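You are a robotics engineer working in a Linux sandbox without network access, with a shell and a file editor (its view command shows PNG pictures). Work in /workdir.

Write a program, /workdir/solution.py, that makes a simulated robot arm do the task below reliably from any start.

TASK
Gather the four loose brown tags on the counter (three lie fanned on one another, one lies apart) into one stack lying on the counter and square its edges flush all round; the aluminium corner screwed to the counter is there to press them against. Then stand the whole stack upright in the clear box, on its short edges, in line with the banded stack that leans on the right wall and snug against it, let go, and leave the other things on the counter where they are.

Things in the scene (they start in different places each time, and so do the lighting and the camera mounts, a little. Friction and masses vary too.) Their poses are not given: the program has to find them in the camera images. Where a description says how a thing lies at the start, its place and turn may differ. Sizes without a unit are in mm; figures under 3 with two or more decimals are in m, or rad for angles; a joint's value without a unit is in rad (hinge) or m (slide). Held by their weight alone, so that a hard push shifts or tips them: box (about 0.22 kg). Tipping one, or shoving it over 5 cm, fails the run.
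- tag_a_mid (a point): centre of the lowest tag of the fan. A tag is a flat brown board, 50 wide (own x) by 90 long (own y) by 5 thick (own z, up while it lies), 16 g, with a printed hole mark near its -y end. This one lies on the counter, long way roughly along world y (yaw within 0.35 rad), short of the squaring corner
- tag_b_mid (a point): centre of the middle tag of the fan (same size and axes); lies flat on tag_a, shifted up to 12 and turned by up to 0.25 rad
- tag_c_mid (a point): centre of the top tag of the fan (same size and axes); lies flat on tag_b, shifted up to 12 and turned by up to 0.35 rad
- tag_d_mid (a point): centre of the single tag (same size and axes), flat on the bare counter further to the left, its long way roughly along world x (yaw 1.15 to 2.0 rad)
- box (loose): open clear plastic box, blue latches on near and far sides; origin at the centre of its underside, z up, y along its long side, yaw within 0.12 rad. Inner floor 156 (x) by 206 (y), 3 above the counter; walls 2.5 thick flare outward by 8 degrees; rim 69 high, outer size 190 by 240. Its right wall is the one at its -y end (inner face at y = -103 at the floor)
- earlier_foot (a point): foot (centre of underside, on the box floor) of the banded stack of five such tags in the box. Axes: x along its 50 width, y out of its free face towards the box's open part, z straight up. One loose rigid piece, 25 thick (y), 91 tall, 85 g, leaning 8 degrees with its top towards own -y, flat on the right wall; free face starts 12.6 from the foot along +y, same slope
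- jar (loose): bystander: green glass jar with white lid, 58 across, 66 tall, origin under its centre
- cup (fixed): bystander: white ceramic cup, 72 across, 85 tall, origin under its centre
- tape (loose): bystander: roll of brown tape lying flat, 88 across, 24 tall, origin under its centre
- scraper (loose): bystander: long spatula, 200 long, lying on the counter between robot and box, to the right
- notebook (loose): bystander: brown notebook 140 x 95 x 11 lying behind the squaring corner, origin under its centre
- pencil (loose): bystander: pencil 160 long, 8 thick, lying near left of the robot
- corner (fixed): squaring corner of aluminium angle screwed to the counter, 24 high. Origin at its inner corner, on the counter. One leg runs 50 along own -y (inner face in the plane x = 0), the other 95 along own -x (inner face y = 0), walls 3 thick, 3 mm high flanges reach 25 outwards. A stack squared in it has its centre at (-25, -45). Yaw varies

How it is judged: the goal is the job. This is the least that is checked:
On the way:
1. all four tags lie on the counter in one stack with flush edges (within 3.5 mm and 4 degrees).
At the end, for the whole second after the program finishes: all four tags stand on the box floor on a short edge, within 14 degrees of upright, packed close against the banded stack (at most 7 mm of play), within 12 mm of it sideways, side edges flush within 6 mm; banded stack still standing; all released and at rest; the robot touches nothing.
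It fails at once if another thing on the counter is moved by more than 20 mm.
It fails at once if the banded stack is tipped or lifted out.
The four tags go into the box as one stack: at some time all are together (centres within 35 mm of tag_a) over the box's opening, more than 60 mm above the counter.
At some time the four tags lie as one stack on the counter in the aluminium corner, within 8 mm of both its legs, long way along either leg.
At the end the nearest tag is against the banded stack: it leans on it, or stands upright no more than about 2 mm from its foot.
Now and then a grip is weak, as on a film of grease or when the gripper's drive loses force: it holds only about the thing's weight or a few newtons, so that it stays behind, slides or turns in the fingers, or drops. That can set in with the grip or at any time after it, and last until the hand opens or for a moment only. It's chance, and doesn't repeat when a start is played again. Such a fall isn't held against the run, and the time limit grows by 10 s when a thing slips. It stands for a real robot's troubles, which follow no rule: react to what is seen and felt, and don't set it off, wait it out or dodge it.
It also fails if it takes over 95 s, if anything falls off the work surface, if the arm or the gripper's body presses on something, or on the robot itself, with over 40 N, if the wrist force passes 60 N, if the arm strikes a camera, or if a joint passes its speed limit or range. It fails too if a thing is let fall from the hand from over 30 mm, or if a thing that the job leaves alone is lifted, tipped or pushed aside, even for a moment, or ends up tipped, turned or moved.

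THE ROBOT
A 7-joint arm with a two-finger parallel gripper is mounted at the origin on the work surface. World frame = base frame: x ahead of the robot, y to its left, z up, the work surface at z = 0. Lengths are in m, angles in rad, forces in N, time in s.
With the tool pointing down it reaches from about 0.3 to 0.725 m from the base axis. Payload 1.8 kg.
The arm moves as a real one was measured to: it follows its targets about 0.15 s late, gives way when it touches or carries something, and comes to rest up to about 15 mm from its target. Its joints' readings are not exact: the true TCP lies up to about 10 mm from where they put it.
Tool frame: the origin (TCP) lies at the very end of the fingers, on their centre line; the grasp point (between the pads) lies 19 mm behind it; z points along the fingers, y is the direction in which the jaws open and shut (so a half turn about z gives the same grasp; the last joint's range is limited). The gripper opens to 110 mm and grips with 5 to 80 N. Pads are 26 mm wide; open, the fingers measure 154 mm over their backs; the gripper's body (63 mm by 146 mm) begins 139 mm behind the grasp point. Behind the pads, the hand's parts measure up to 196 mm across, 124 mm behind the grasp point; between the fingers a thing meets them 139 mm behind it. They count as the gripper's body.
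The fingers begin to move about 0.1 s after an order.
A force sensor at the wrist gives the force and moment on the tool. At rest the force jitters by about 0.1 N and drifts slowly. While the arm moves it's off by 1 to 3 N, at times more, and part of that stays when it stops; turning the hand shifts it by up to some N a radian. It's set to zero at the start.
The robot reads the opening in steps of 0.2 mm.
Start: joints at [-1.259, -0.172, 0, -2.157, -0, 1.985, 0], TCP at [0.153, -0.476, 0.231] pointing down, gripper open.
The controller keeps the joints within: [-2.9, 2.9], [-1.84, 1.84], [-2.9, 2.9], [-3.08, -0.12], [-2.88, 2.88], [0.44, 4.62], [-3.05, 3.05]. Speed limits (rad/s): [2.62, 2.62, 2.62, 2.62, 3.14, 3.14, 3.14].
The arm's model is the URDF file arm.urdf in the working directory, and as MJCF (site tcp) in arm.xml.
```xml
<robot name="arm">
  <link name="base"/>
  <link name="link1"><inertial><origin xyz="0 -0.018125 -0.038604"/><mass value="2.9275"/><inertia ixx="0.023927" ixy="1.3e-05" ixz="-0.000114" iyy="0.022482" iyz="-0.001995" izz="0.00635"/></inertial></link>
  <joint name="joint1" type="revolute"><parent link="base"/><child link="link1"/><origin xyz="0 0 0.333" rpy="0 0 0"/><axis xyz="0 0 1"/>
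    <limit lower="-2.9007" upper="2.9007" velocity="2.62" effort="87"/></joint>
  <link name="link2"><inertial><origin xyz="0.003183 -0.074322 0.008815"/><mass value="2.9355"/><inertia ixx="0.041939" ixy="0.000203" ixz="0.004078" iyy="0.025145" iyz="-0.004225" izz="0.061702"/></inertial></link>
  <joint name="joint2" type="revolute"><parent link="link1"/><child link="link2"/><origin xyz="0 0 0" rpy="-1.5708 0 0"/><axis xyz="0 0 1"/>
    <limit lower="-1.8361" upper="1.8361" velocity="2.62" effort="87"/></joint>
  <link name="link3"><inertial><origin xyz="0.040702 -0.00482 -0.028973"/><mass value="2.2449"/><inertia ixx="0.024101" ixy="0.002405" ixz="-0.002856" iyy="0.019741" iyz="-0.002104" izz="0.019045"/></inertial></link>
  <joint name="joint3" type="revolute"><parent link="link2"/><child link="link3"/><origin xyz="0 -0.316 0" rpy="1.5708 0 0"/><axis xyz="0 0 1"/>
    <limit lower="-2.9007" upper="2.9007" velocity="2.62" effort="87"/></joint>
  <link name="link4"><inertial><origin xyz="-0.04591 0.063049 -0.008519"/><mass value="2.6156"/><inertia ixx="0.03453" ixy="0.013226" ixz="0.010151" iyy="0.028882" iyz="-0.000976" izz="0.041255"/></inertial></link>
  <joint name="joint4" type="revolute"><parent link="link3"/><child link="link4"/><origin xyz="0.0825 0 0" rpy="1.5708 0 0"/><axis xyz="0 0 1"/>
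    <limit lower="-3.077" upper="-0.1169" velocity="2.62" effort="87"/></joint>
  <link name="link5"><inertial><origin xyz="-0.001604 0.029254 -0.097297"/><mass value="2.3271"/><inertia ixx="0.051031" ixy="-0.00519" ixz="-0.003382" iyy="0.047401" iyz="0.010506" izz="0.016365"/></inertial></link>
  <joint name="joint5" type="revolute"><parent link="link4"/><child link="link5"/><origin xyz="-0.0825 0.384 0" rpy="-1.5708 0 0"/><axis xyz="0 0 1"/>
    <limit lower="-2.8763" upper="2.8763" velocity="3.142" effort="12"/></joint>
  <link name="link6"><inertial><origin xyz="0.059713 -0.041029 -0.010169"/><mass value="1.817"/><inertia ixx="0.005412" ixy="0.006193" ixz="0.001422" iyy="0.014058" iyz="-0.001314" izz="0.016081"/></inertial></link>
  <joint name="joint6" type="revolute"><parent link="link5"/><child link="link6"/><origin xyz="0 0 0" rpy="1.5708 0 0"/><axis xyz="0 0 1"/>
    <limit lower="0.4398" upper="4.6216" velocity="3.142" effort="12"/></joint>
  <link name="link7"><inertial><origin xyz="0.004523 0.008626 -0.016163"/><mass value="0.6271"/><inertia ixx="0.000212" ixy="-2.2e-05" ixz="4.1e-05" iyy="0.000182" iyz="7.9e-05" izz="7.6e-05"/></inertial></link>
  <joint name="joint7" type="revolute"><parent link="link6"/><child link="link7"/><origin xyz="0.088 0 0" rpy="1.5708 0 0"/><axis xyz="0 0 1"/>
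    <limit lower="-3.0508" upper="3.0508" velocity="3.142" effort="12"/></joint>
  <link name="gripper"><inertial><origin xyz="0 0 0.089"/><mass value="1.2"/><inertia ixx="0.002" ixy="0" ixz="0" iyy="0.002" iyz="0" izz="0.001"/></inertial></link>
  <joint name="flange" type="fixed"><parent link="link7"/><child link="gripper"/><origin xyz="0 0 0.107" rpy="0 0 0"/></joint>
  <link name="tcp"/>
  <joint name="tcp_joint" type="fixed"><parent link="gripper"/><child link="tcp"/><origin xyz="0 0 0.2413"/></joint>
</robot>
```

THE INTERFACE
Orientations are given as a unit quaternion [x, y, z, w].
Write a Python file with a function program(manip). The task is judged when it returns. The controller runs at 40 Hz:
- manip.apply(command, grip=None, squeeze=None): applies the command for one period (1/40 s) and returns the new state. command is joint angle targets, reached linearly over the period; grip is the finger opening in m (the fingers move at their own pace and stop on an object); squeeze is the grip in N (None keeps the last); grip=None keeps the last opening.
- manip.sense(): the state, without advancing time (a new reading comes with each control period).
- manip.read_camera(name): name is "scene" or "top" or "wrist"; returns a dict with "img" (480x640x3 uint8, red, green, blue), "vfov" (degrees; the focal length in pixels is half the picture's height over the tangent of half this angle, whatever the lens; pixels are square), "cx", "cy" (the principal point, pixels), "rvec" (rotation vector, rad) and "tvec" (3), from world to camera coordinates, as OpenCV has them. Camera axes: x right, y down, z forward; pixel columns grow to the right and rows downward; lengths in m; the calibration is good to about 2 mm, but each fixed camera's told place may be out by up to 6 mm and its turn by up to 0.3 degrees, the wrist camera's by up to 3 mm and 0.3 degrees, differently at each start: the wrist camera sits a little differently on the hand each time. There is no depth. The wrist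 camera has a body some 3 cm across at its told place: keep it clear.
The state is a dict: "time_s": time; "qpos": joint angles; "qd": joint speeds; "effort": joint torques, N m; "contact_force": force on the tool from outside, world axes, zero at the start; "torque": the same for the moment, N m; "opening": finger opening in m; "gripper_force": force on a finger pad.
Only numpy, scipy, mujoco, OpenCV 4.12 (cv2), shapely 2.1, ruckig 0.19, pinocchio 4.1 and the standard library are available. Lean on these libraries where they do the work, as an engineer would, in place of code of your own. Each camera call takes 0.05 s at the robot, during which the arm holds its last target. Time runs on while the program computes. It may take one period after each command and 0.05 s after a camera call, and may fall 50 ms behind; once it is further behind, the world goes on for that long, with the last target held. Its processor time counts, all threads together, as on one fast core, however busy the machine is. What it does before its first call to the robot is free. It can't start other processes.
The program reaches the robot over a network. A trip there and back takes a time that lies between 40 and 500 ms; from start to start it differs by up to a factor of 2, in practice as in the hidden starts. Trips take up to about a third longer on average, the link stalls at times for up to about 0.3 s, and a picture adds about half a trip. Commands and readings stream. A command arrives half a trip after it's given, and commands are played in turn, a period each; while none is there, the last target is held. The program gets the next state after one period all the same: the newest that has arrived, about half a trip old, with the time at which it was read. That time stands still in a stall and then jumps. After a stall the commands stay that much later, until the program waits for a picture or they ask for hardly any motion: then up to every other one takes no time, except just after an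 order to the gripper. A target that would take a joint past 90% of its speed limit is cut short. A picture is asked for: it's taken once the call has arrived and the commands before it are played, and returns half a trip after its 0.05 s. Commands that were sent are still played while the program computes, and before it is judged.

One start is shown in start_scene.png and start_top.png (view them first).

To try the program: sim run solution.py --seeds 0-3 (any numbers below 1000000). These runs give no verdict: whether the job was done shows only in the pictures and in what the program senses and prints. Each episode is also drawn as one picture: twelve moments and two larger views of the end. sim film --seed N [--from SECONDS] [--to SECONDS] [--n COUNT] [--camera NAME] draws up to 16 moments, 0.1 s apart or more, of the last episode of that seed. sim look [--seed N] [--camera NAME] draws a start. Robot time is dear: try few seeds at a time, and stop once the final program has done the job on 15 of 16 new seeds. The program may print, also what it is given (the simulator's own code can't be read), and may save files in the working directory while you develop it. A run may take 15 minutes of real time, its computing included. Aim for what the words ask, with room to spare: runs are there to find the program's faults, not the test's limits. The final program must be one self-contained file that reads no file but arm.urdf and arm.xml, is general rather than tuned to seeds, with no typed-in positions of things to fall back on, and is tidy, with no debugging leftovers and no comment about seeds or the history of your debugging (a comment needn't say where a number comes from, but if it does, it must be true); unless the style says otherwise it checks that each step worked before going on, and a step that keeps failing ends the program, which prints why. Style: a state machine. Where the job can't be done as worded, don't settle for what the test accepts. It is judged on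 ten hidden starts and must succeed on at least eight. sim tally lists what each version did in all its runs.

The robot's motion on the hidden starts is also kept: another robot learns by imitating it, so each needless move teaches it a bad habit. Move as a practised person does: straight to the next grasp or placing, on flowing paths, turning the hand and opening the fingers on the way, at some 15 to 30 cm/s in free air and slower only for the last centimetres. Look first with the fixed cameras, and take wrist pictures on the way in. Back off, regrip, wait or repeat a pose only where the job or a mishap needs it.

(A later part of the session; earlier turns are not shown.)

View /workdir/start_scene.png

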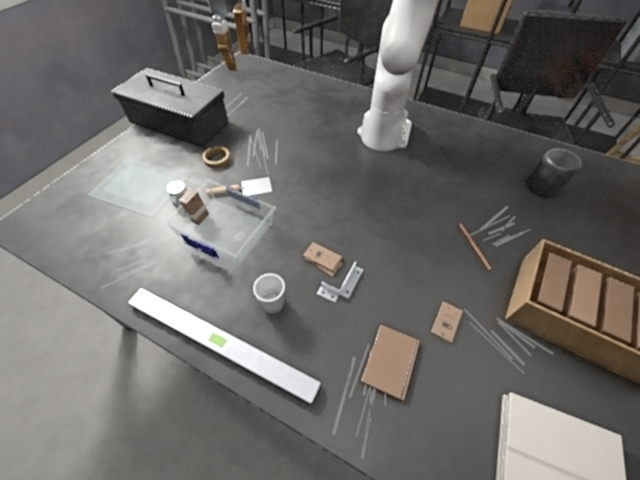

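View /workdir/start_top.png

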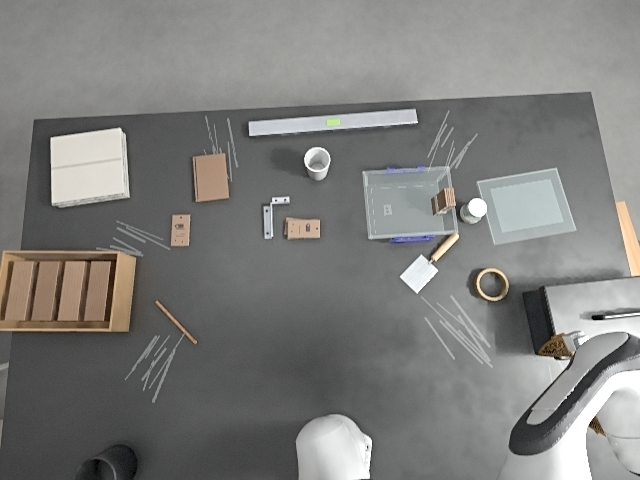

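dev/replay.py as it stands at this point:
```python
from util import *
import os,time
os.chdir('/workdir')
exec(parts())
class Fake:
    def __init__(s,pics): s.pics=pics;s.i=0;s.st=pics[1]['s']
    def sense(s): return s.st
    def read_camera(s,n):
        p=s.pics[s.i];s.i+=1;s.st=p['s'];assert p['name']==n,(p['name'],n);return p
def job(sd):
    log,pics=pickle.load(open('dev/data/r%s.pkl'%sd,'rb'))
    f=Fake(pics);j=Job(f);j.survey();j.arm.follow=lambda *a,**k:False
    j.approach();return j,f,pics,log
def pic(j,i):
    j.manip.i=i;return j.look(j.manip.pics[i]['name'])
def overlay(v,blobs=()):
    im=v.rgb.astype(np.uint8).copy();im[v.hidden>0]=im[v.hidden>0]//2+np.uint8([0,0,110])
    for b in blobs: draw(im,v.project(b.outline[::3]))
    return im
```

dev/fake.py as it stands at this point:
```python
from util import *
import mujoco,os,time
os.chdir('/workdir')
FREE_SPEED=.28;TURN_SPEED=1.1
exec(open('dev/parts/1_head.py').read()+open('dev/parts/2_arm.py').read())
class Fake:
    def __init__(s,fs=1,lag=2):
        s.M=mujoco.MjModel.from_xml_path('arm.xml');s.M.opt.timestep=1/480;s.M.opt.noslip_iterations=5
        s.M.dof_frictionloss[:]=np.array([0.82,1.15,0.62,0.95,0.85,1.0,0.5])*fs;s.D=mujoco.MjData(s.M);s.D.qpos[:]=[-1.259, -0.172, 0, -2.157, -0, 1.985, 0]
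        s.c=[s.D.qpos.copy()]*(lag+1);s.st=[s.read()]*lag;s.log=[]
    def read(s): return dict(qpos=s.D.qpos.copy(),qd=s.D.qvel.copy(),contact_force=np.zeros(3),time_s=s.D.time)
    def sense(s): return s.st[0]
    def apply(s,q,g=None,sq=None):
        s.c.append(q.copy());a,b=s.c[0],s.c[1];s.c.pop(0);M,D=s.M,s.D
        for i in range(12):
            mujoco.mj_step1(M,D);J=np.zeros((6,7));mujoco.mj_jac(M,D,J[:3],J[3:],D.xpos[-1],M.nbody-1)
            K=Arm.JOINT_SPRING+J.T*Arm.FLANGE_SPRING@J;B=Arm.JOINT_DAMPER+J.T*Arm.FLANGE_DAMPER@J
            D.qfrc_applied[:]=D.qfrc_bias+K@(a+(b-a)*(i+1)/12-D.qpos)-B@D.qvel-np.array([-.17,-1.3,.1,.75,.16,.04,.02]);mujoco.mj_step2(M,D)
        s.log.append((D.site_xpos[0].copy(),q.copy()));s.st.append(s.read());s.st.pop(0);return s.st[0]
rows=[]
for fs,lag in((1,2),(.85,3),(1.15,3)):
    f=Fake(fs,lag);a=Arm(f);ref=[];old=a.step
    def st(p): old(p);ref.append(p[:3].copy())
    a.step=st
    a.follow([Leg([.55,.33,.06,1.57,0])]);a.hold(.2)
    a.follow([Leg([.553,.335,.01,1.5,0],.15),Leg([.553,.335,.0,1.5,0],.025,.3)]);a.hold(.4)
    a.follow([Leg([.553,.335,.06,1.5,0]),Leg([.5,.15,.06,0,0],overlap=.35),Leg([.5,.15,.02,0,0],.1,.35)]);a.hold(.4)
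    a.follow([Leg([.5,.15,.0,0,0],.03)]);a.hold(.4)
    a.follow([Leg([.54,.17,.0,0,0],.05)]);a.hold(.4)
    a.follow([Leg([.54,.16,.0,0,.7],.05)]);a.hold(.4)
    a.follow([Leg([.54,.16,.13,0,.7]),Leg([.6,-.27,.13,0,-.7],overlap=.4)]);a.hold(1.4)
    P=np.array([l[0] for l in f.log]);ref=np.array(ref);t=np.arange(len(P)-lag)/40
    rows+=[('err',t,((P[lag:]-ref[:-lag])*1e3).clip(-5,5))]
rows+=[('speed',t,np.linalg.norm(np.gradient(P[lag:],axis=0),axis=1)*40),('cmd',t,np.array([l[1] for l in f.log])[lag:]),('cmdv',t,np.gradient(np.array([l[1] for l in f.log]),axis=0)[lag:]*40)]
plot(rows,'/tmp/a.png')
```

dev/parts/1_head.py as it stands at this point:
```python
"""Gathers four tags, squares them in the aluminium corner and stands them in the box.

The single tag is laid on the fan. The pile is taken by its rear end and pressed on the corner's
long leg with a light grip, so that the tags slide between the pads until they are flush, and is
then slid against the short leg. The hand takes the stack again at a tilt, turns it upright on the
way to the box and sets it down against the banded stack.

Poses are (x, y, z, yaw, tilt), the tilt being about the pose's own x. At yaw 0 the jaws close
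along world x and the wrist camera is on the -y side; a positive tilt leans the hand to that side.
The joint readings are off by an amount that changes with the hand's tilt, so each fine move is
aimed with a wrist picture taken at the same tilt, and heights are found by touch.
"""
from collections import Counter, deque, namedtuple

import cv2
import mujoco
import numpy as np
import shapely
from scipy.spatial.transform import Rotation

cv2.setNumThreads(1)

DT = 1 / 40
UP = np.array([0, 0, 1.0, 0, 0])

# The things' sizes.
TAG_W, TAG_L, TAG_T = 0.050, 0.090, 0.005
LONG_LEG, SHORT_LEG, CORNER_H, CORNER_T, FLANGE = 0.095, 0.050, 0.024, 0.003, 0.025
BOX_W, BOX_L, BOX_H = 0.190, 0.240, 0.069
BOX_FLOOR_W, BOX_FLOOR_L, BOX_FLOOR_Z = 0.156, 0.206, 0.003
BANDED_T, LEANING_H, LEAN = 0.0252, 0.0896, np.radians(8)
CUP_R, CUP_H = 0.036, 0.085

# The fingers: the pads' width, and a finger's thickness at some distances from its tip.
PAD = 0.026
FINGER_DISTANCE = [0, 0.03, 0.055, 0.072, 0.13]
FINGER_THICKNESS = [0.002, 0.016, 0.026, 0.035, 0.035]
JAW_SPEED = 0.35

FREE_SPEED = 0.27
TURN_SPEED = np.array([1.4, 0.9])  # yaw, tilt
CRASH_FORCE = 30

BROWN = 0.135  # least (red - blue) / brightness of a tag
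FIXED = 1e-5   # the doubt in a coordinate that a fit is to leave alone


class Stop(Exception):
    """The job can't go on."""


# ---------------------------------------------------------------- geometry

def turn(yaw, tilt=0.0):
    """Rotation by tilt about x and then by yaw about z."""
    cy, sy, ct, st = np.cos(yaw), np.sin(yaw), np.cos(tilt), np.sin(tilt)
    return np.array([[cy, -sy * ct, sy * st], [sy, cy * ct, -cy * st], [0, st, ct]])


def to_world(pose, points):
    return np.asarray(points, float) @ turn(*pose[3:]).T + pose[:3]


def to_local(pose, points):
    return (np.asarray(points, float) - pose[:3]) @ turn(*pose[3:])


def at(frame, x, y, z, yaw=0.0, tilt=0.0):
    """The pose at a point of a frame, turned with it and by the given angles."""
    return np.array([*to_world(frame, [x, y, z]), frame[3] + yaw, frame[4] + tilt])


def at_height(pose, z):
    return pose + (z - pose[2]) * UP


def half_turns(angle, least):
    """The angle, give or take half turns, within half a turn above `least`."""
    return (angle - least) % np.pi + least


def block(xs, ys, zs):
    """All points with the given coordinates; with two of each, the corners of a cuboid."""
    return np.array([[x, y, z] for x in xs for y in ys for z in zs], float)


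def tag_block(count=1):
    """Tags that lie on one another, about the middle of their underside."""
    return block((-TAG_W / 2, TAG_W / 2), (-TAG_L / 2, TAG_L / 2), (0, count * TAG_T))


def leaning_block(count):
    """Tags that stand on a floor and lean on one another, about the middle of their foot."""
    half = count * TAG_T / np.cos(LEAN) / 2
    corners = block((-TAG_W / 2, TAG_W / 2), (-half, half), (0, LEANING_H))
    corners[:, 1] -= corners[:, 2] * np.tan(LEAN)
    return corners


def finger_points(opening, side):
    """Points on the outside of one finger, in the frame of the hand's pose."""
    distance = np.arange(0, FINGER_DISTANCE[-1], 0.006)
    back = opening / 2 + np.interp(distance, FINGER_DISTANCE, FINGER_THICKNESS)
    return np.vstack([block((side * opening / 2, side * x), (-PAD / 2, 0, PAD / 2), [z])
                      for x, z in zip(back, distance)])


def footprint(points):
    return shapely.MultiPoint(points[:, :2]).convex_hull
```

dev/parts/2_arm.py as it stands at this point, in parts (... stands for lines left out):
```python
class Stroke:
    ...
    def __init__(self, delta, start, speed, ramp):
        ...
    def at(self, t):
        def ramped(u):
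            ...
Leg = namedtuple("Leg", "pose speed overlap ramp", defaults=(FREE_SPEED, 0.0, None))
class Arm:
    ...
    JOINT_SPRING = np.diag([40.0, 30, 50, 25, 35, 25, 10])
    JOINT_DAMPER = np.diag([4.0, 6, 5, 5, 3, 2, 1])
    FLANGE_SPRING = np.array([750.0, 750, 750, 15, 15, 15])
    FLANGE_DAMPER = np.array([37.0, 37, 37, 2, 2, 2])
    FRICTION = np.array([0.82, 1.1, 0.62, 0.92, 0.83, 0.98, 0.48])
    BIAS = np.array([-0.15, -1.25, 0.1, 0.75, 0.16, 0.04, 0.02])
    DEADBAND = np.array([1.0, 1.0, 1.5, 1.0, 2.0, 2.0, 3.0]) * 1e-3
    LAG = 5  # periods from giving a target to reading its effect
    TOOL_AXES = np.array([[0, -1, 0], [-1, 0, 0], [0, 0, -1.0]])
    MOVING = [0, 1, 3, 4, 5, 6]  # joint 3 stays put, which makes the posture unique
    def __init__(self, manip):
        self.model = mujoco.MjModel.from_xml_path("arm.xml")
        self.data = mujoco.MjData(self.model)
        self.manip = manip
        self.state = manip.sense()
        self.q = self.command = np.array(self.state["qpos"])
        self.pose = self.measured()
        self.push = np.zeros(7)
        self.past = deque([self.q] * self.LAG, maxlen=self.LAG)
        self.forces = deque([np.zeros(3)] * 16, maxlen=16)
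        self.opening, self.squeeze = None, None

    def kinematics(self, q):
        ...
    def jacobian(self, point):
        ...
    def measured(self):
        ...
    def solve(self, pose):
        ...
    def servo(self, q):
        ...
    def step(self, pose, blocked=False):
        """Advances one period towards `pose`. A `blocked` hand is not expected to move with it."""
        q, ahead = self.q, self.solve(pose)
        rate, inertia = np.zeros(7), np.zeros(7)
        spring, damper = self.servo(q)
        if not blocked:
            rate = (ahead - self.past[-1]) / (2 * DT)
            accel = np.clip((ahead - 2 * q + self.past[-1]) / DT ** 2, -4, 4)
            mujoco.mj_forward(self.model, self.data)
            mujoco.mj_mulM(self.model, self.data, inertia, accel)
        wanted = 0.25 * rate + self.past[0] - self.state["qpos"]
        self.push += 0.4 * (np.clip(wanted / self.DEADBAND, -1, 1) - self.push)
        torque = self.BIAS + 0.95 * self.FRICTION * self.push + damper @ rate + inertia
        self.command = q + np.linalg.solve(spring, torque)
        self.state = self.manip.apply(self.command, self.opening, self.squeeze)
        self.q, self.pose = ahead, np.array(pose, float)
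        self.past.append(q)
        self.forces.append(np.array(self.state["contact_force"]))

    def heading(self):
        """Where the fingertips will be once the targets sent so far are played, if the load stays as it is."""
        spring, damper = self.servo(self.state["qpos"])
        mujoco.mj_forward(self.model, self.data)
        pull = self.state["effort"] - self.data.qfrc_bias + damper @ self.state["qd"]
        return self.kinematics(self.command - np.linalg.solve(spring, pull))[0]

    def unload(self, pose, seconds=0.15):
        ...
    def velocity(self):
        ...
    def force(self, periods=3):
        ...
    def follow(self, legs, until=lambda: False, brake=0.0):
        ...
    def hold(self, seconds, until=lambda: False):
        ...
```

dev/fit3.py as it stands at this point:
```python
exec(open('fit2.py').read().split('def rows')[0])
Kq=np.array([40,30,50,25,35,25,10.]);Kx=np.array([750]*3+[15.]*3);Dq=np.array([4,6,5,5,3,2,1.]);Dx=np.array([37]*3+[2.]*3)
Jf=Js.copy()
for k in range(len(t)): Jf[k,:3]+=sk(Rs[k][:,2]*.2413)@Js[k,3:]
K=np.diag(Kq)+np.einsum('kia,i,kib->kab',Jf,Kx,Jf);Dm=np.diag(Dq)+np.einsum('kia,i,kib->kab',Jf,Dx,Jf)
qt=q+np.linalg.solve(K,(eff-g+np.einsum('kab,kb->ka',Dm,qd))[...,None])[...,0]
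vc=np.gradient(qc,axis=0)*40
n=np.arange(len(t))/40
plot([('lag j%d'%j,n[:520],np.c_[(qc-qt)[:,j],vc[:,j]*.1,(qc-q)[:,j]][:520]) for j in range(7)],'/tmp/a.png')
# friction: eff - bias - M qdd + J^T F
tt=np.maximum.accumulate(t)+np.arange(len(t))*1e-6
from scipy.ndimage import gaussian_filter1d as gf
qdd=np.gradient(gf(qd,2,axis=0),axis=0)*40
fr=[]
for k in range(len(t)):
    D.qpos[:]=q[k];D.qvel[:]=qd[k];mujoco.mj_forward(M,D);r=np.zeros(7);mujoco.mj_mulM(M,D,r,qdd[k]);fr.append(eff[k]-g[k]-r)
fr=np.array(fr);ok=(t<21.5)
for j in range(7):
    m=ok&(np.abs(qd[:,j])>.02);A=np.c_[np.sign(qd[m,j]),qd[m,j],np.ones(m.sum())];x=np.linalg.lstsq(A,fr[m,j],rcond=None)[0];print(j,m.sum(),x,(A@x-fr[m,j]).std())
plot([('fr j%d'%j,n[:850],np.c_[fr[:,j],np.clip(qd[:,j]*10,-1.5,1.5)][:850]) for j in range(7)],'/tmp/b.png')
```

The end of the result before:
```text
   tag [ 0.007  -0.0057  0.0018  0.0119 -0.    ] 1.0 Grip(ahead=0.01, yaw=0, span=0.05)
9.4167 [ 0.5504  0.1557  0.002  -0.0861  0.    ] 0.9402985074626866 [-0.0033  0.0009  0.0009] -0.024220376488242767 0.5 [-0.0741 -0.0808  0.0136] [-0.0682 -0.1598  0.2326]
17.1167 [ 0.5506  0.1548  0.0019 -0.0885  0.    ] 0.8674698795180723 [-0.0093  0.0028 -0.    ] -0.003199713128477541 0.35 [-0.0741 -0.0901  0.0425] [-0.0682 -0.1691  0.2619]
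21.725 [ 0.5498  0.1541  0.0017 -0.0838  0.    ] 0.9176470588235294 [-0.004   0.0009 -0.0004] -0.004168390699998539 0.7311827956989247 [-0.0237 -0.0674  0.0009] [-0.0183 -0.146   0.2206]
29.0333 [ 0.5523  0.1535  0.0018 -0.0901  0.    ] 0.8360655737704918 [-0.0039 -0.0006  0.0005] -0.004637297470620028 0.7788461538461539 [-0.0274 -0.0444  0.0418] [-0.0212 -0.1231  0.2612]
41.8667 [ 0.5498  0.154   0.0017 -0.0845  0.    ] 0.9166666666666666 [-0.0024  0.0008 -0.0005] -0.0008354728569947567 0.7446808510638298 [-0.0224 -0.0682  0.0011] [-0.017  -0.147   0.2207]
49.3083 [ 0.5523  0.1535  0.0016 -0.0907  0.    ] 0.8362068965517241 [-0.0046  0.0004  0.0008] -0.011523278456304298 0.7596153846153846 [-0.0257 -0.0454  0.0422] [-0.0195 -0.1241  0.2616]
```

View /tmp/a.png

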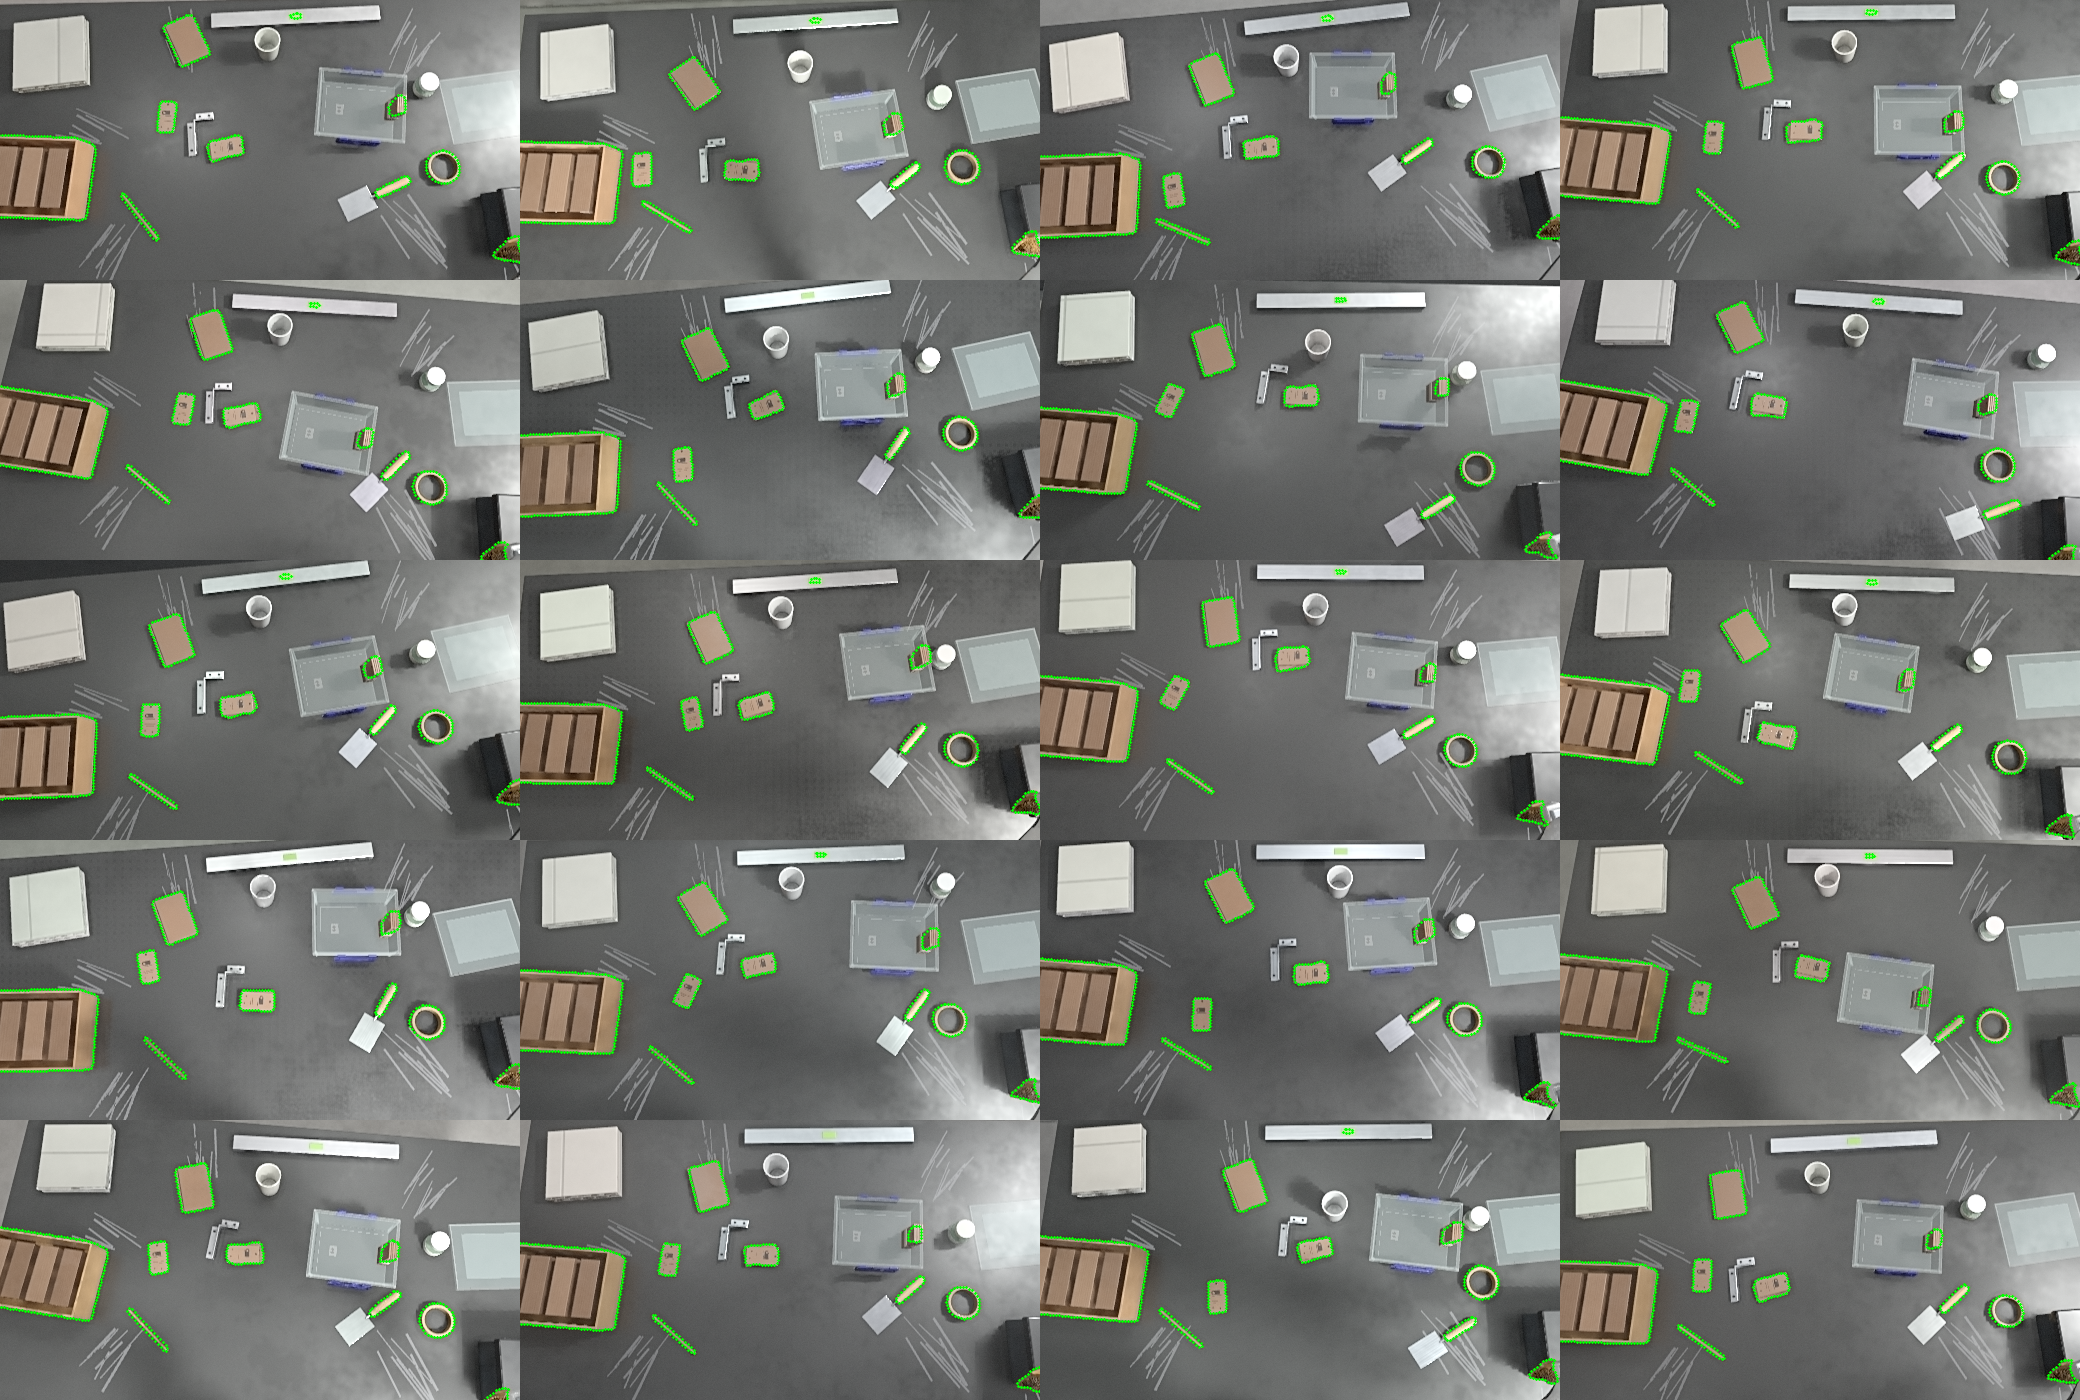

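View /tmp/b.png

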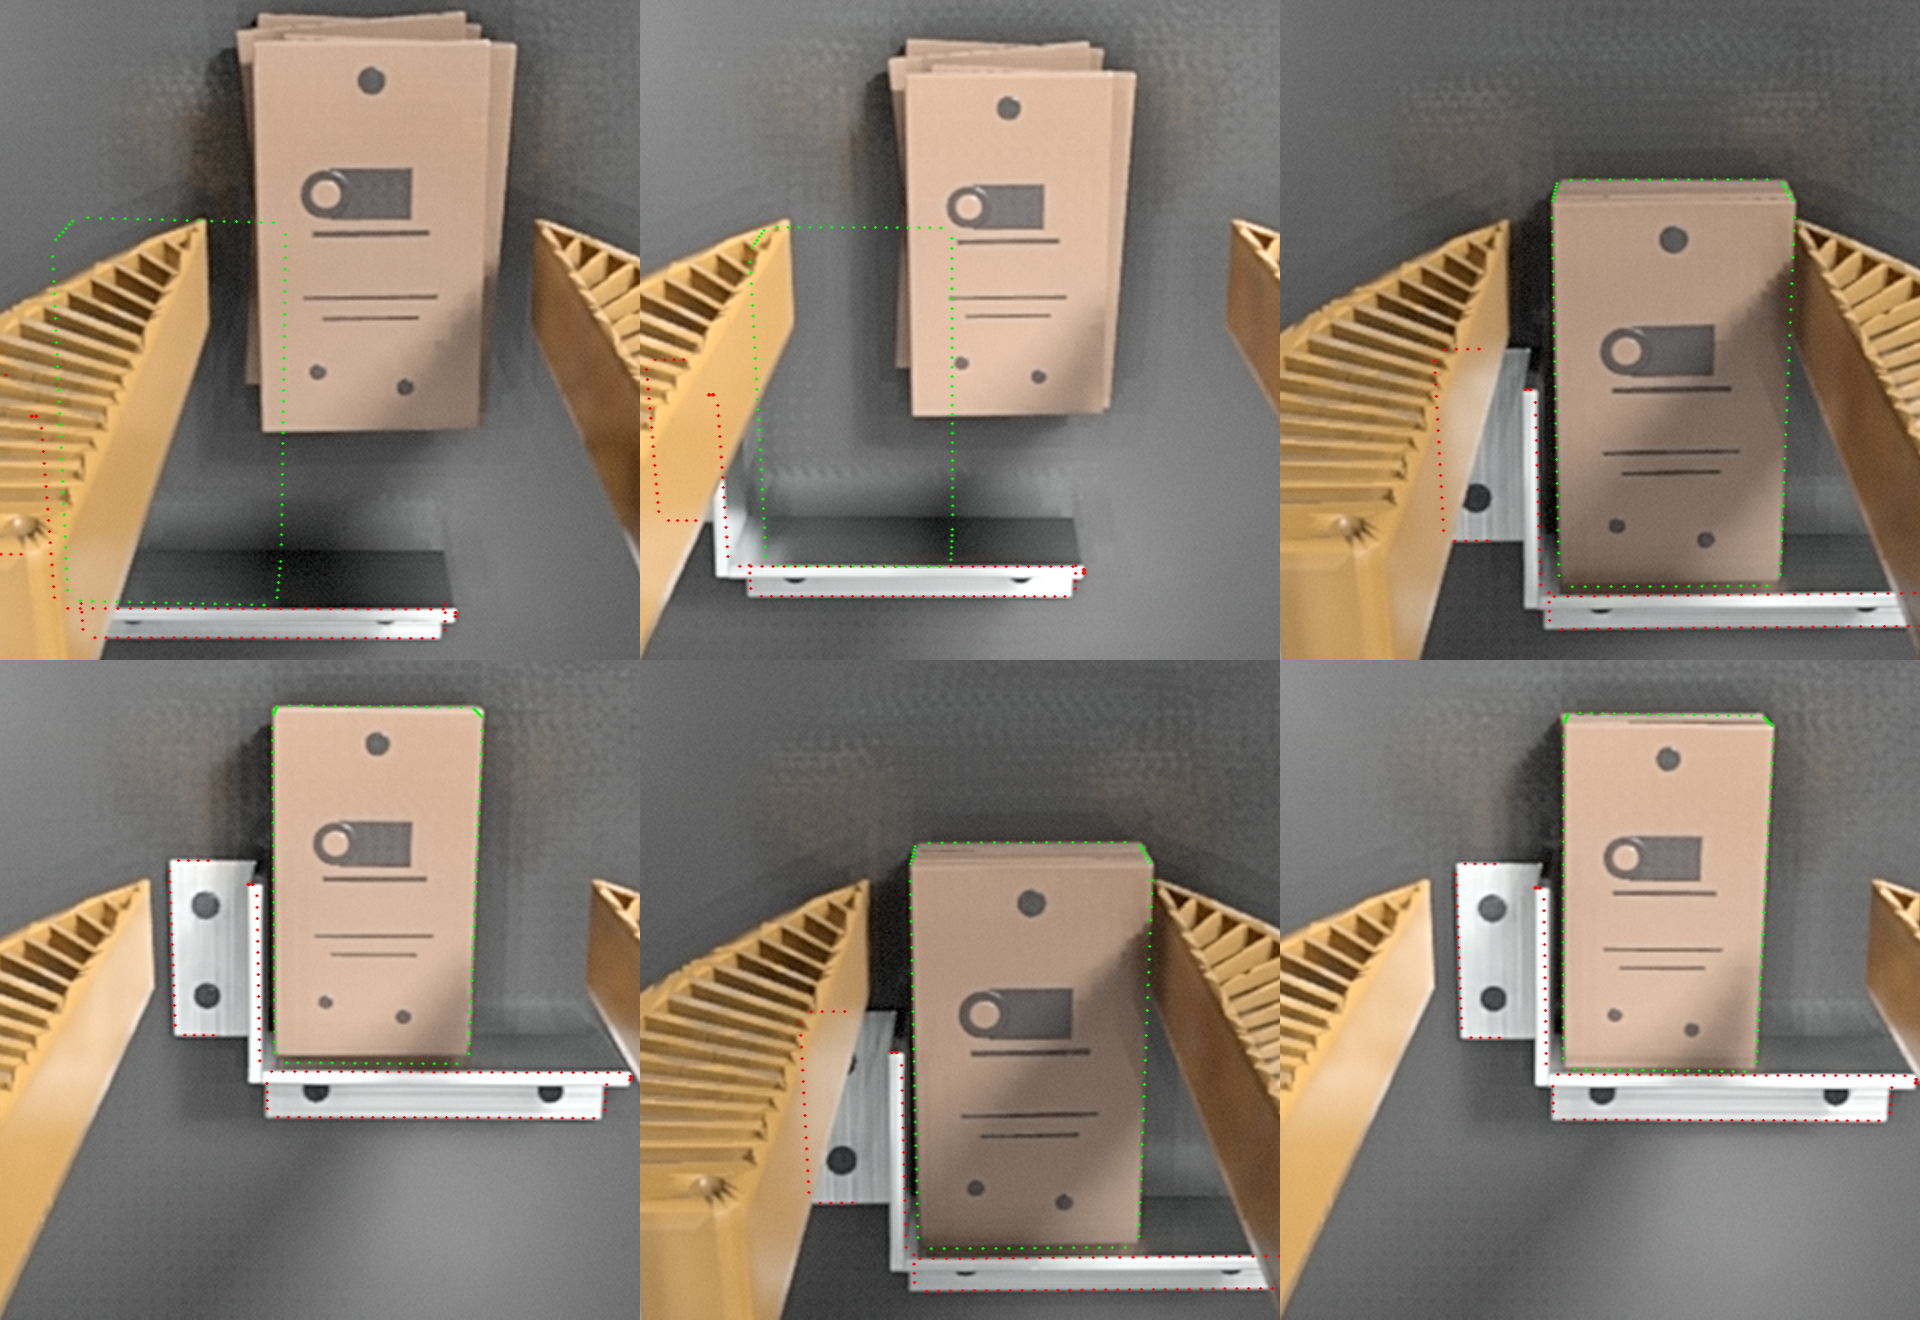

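```bash
cd /workdir/dev; cat > t5.py <<'P'
from replay import *
import sys
j,f,pics,log=job(12)
c=np.array([0.5502,0.1545,0.0018,-0.086,0]);a=j.arm
for k,l in enumerate(log):
    t=l[1]['time_s']
    if 19.4<t<21.8:
        a.state=l[1];m=a.measured()
        print('%.3f'%t,(to_local(c,l[3][:3])*1e3).round(1),(to_local(c,m[:3])*1e3).round(1),round(m[3]-c[3],3),l[2],round(l[1]['opening']*1e3,1),round(l[1]['gripper_force'],1),(turn(c[3]).T@l[1]['contact_force']).round(1))
P
python t5.py
```

```text
   tag [ 0.007  -0.0057  0.0018  0.0119 -0.    ] 1.0 Grip(ahead=0.01, yaw=0, span=0.05)
19.417 [-47.5 -93.7   0. ] [ -55.7 -103.     0.3] -0.001 0.0485 48.9 13.7 [ 0.1  0.1 -0.3]
19.433 [-47.2 -92.7   0. ] [ -54.8 -102.2    0.3] -0.001 0.0485 48.9 13.7 [-0.4  0.1  0.2]
19.458 [-47.  -91.7   0. ] [ -53.5 -100.9    0.3] -0.001 0.0485 48.9 13.7 [-0.1  0.6  0. ]
19.492 [-47.  -90.7   0. ] [-51.9 -99.3   0.2] -0.0 0.0485 48.9 13.7 [-0.3  0.3 -0.3]
19.517 [-46.9 -89.7   0. ] [-50.9 -98.2   0.2] -0.0 0.0485 48.9 13.7 [-0.6  0.2 -0.3]
19.542 [-46.9 -88.7   0. ] [-50.1 -97.1   0.2] 0.0 0.0485 48.9 13.7 [-0.9  0.1 -0.2]
19.567 [-46.9 -87.7   0. ] [-49.4 -96.1   0.2] 0.0 0.0485 48.9 13.7 [-0.4 -0.3  0. ]
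19.583 [-46.9 -86.7   0. ] [-49.  -95.4   0.2] 0.0 0.0485 48.9 13.7 [-0.5 -0.2 -0.4]
19.617 [-46.9 -85.7   0. ] [-48.5 -94.    0.2] 0.0 0.0485 48.9 13.7 [-0.3  0.2 -0. ]
19.633 [-46.9 -84.7   0. ] [-48.3 -93.4   0.2] 0.0 0.0485 48.9 13.7 [-0.4 -0.1  0.1]
19.658 [-46.9 -83.7   0. ] [-48.1 -92.4   0.2] 0.0 0.0485 48.9 13.7 [-0.4 -0.2  0.4]
19.683 [-46.9 -82.7   0. ] [-48.  -91.4   0.2] 0.0 0.0485 48.9 13.7 [-0.   0.2  0.1]
19.708 [-46.9 -81.7   0. ] [-47.9 -90.4   0.2] 0.0 0.0485 48.9 13.7 [-0.6 -0.4  0.1]
19.725 [-46.9 -80.7   0. ] [-47.9 -89.7   0.2] 0.0 0.0485 48.9 13.7 [ 0.1 -0.4 -0.1]
19.767 [-46.9 -79.7   0. ] [-47.8 -88.    0.2] 0.0 0.0485 49.6 5.0 [-0.1 -0.7 -0.3]
19.783 [-46.9 -78.7   0. ] [-47.7 -87.3   0.1] 0.0 0.0485 49.6 5.0 [-0.6 -0.7 -0.3]
19.808 [-46.9 -77.7   0. ] [-47.7 -86.3   0.1] 0.0 0.0485 49.6 5.0 [-0.2 -0.6 -0.4]
19.833 [-46.9 -76.7   0. ] [-47.6 -85.3   0.1] 0.0 0.0485 49.6 5.0 [-0.  -0.1 -0.2]
19.858 [-46.9 -75.7   0. ] [-47.6 -84.3   0.1] 0.0 0.0485 49.6 5.0 [-0.4 -0.3  0. ]
19.883 [-46.9 -74.7   0. ] [-47.5 -83.4   0.1] 0.0 0.0485 49.6 5.1 [-1.1 -1.6  0. ]
19.900 [-46.9 -73.7   0. ] [-47.5 -82.8   0.1] 0.0 0.0485 49.6 5.2 [-1.4 -2.3  0.3]
19.933 [-46.9 -72.7   0. ] [-47.8 -82.   -0.1] -0.0 0.0485 49.7 5.6 [-1.4 -4.2  2.2]
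19.967 [-46.9 -71.7   0. ] [-47.9 -81.7  -0.2] -0.001 0.0485 49.7 5.7 [-1.8 -4.5  2.6]
19.983 [-46.9 -70.7   0. ] [-47.8 -81.6  -0.1] -0.002 0.0485 49.6 5.7 [-2.1 -4.8  2.2]
20.008 [-46.9 -69.7   0. ] [-47.8 -81.6  -0.1] -0.002 0.0485 49.6 5.7 [-2.  -4.9  1.8]
20.042 [-46.9 -68.7   0. ] [-47.9 -81.4  -0.1] -0.003 0.0485 49.7 5.6 [-2.  -4.9  2.2]
20.067 [-46.9 -67.7   0. ] [-47.9 -81.2  -0.1] -0.003 0.0485 49.7 5.5 [-1.5 -4.9  1.7]
20.092 [-46.9 -66.7   0. ] [-48.1 -80.8  -0. ] -0.003 0.0485 49.7 5.4 [-1.8 -4.8  1.2]
20.108 [-46.9 -65.7   0. ] [-48.3 -80.4   0. ] -0.003 0.0485 49.7 5.3 [-1.9 -4.7  1.3]
20.142 [-46.9 -64.9   0. ] [-48.8 -79.5   0.1] -0.003 0.0485 49.7 5.2 [-1.5 -4.8  1.6]
20.167 [-46.9 -63.9   0. ] [-49.3 -78.6   0.1] -0.003 0.0485 49.7 5.2 [-1.1 -4.6  0.9]
20.183 [-46.9 -63.5   0. ] [-49.5 -77.9   0.2] -0.003 0.0485 49.7 5.2 [-0.6 -5.2  0.7]
20.208 [-46.9 -62.5   0. ] [-49.8 -76.8   0.2] -0.003 0.0485 49.7 5.2 [-0.7 -5.9  1.2]
20.233 [-46.9 -62.5   0. ] [-50.4 -75.9   0.2] -0.003 0.0485 49.7 5.4 [-0.6 -6.5  1.2]
20.267 [-46.8 -61.5   0. ] [-50.8 -74.8   0.1] -0.003 0.0485 49.6 5.6 [ 0.  -7.4  1.8]
20.283 [-46.8 -61.5   0. ] [-50.9 -74.4   0.2] -0.003 0.0485 49.6 5.5 [-0.5 -7.2  1.3]
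20.317 [-46.8 -60.5   0. ] [-50.8 -73.8   0.2] -0.004 0.0485 49.6 5.4 [-0.6 -7.4  0.8]
20.333 [-46.8 -60.5   0. ] [-50.7 -73.5   0.2] -0.004 0.0485 49.6 5.5 [-0.9 -8.4  1.2]
20.358 [-46.8 -59.5   0. ] [-50.6 -73.4   0.2] -0.004 0.0485 49.6 5.6 [-1.8 -5.7  1.3]
20.383 [-46.8 -60.4   0. ] [-50.6 -73.    0.1] -0.004 0.0485 49.6 5.9 [ -2.1 -10.2   2.7]
20.417 [-46.8 -61.2   0. ] [-50.5 -73.1   0.1] -0.004 0.0485 49.6 6.0 [-2.5 -6.5  2.4]
20.442 [-46.8 -62.    0. ] [-50.4 -72.8   0.2] -0.004 0.0485 49.6 5.8 [-1.8 -8.3  2. ]
20.458 [-46.9 -62.9   0. ] [-50.4 -72.8   0.1] -0.005 0.0485 49.6 5.7 [-1.8 -5.1  1.8]
20.483 [-46.9 -63.7   0. ] [-50.5 -72.1   0.1] -0.004 0.0485 49.6 5.7 [ -1.2 -11.5   1.8]
20.500 [-46.9 -64.6   0. ] [-50.4 -72.2   0.1] -0.005 0.0485 49.6 5.8 [-1.  -6.5  1.9]
20.533 [-46.9 -64.6   0. ] [-50.5 -71.5   0.1] -0.004 0.0485 49.6 5.8 [ -1.2 -11.2   1.4]
20.558 [-46.8 -64.6   0. ] [-50.4 -71.1   0.1] -0.005 0.0485 49.6 5.8 [-1.4 -7.2  2.1]
20.583 [-46.7 -64.6   0. ] [-50.4 -70.4   0.1] -0.004 0.0485 49.6 5.8 [-1.3 -6.9  1.8]
20.600 [-46.5 -64.6   0. ] [-50.4 -70.1   0.1] -0.004 0.0485 49.6 5.8 [-1.3 -6.8  1.2]
20.633 [-45.9 -64.6   0. ] [-50.4 -69.9   0.1] -0.004 0.0485 49.6 5.8 [-1.5 -7.   1.3]
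20.658 [-45.2 -64.6   0. ] [-50.4 -70.    0.1] -0.004 0.0485 49.6 5.9 [-1.6 -5.3  1.4]
20.683 [-44.2 -64.6   0. ] [-50.4 -70.    0.1] -0.004 0.0485 49.6 5.9 [-1.7 -5.5  1.4]
20.717 [-43.1 -64.6   0. ] [-50.4 -70.    0.1] -0.004 0.0485 49.6 5.9 [-2.  -5.3  1.3]
20.742 [-41.9 -64.6   0. ] [-50.4 -70.    0.1] -0.004 0.0485 49.6 5.9 [-1.8 -4.8  1.4]
20.758 [-40.6 -64.6   0. ] [-50.4 -70.    0.1] -0.004 0.0485 49.6 5.9 [-1.6 -4.9  1.5]
20.792 [-39.4 -64.6   0. ] [-50.3 -70.    0.1] -0.004 0.0485 49.6 6.1 [-2.9 -5.2  1.8]
20.808 [-38.1 -64.6   0. ] [-50.1 -70.    0.1] -0.004 0.0485 49.6 6.4 [-4.  -5.3  2.5]
20.833 [-36.9 -64.6   0. ] [-49.9 -70.    0. ] -0.005 0.0485 49.6 7.1 [-6.  -5.5  4.6]
20.858 [-35.6 -64.6   0. ] [-49.7 -70.1  -0.1] -0.005 0.0485 49.4 7.9 [-7.1 -4.8  5.8]
20.883 [-34.4 -64.6   0. ] [-49.3 -70.1  -0. ] -0.005 0.0485 49.4 7.9 [-7.3 -4.3  5.3]
20.900 [-33.1 -64.6   0. ] [-48.9 -70.1   0. ] -0.005 0.0485 49.4 7.5 [-6.4 -4.4  3.9]
20.933 [-31.9 -64.6   0. ] [-48.  -70.2   0.1] -0.005 0.0485 49.6 6.7 [-5.5 -3.1  1.9]
20.958 [-30.6 -64.6   0. ] [-47.2 -70.2   0.1] -0.004 0.0485 49.6 6.5 [-3.8 -3.1  1.7]
20.983 [-29.4 -64.6   0. ] [-46.3 -70.3   0.1] -0.004 0.0485 49.6 6.3 [-3.6 -2.8  1.4]
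21.008 [-28.1 -64.6   0. ] [-45.3 -70.4   0.2] -0.003 0.0485 49.6 6.1 [-3.4 -2.6  1. ]
21.033 [-26.9 -64.6   0. ] [-44.4 -70.4   0.2] -0.003 0.0485 49.6 5.9 [-3.4 -2.7  1. ]
21.050 [-25.6 -64.6   0. ] [-43.6 -70.5   0.3] -0.002 0.0485 49.6 5.8 [-3.5 -3.4  0.8]
21.083 [-24.4 -64.6   0. ] [-42.1 -70.6   0.3] -0.002 0.0485 49.6 5.6 [-3.2 -3.3  0.6]
21.108 [-23.3 -64.6   0. ] [-40.8 -70.7   0.3] -0.002 0.0485 49.6 5.6 [-3.2 -3.2  1.1]
21.133 [-22.3 -64.6   0. ] [-39.5 -70.7   0.3] -0.002 0.0485 49.6 5.8 [-3.6 -2.9  0.8]
21.158 [-21.6 -64.6   0. ] [-38.1 -70.8   0.3] -0.001 0.0485 49.6 6.1 [-3.7 -2.8  1.2]
21.183 [-21.2 -64.6   0. ] [-36.8 -70.9   0.3] -0.001 0.0485 49.6 6.5 [-3.8 -2.9  1.7]
21.208 [-20.9 -64.6   0. ] [-35.7 -71.    0.2] -0.001 0.0485 49.4 7.0 [-4.5 -3.2  3.1]
21.233 [-20.9 -64.6   0. ] [-34.7 -71.1   0.2] -0.001 0.0485 49.4 7.3 [-5.2 -3.1  3.7]
21.258 [-20.9 -64.6   0. ] [-33.9 -71.1   0.3] -0.001 0.0485 49.4 7.0 [-4.6 -3.1  2.9]
21.292 [-20.9 -64.6   0. ] [-32.8 -71.1   0.4] -0.001 0.0485 49.6 6.3 [-3.8 -3.7  1.6]
21.308 [-20.9 -64.6   0. ] [-32.2 -71.2   0.5] -0.001 0.0485 49.6 6.2 [-3.6 -3.2  1.6]
21.325 [-21.5 -65.3   0. ] [-31.6 -71.2   0.5] -0.001 0.066 49.6 6.1 [-4.  -3.8  1.5]
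21.367 [-22.2 -66.    0. ] [-30.3 -71.3   0.4] -0.001 0.066 49.6 6.3 [-3.  -2.9  1.4]
21.375 [-22.9 -66.6   0. ] [-30.2 -71.3   0.4] -0.001 0.066 49.6 6.4 [-3.  -2.7  1.6]
21.417 [-23.5 -67.3   0. ] [-29.6 -71.3   0.3] -0.001 0.066 49.4 7.0 [-4.1 -3.   2.9]
21.433 [-24.2 -68.    0. ] [-29.6 -71.3   0.3] -0.001 0.066 49.4 7.2 [-4.6 -3.4  3.3]
21.458 [-24.9 -68.6   0. ] [-29.6 -71.3   0.3] -0.001 0.066 49.4 7.2 [-5.1 -3.5  3.5]
21.492 [-24.9 -68.6   0. ] [-29.6 -71.3   0.3] -0.001 0.066 49.4 7.2 [-4.8 -3.4  3.2]
21.517 [-24.9 -68.6   0. ] [-29.6 -71.3   0.3] -0.001 0.066 50.0 2.4 [-4.7 -2.4  2.3]
21.542 [-24.9 -68.6   0. ] [-29.1 -70.9   0.4] -0.001 0.066 54.1 0.8 [-2.6 -0.7  1.2]
21.750 [-24.9 -68.6   0. ] [-23.9 -67.9   0.6] -0.002 0.066 65.9 0.0 [-0.6 -0.1  0.3]
21.783 [-24.9 -68.6   0.1] [-23.9 -68.    0.4] -0.002 0.066 65.9 0.1 [-0.9  0.1  0.7]
21.792 [-24.9 -68.6   0.2] [-23.9 -68.1   0.3] -0.002 0.066 66.0 0.2 [-1.1  0.2  0.8]
```

```bash
cd /workdir/dev; python - <<'P'
def sub(p,pairs):
    s=open(p).read()
    for a,b in pairs:
        assert s.count(a)==1,(s.count(a),a)
        s=s.replace(a,b)
    open(p,'w').write(s)
sub('parts/1_head.py',[('BOX_FLOOR_W, BOX_FLOOR_L, BOX_FLOOR_Z = 0.156, 0.206, 0.003','BOX_FLOOR_L, BOX_FLOOR_Z = 0.206, 0.003')])
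sub('parts/2_arm.py',[
('self.q = self.command = np.array','self.q = self.rest = np.array'),
('''        torque = self.BIAS + 0.95 * self.FRICTION * self.push + damper @ rate + inertia
        self.command = q + np.linalg.solve(spring, torque)
        self.state = self.manip.apply(self.command, self.opening, self.squeeze)
''','''        self.rest = q + np.linalg.solve(spring, self.BIAS + 0.95 * self.FRICTION * self.push)
        command = self.rest + np.linalg.solve(spring, damper @ rate + inertia)
        self.state = self.manip.apply(command, self.opening, self.squeeze)
'''),
('''        spring, damper = self.servo(self.state["qpos"])
        mujoco.mj_forward(self.model, self.data)
        pull = self.state["effort"] - self.data.qfrc_bias + damper @ self.state["qd"]
        return self.kinematics(self.command - np.linalg.solve(spring, pull))[0]
''','''        spring = self.servo(self.state["qpos"])[0]
        mujoco.mj_forward(self.model, self.data)
        return self.kinematics(self.rest - np.linalg.solve(spring, self.state["effort"] - self.data.qfrc_bias))[0]

    def shove(self, direction, point, slack, speed, limit):
        """Moves on against drag until the fingertips are level with `point`, or the force passes `limit`."""
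        idle, pace = self.force(), 0.0
        for _ in range(round(4 / DT)):
            left, behind = ((point - p[:3]) @ direction for p in (self.heading(), self.measured()))
            if (idle - self.force()) @ direction > limit or left < 0.001 and behind < slack:
                break
            pace += 0.5 * (np.clip(6 * left + 0.004, 0, speed) - pace)
            self.step(self.pose + np.r_[direction * pace * DT, 0, 0])
''')])
P
cat > t6.py <<'P'
from replay import *
j,f,pics,log=job(12)
c=np.array([0.5502,0.1545,0.0018,-0.086,0])
class M:
    k=0
    def sense(s): return log[0][1]
    def apply(s,*a): s.k+=1;return log[s.k-1][1]
a=Arm(M());R=[]
for k,l in enumerate(log):
    a.step(l[3])
    if 18.9<l[1]['time_s']<21.6: R.append((l[1]['time_s'],*to_local(c,a.heading())[:2],*to_local(c,a.measured()[:3])[:2],*to_local(c,l[3][:3])[:2]))
R=np.array(R);plot([('x',R[:,0],R[:,[1,3,5]]*1e3),('y',R[:,0],R[:,[2,4,6]]*1e3)],'/tmp/b.png',H=400)
P
python t6.py
```

View /tmp/b.png

```text
   tag [ 0.007  -0.0057  0.0018  0.0119 -0.    ] 1.0 Grip(ahead=0.01, yaw=0, span=0.05)
```

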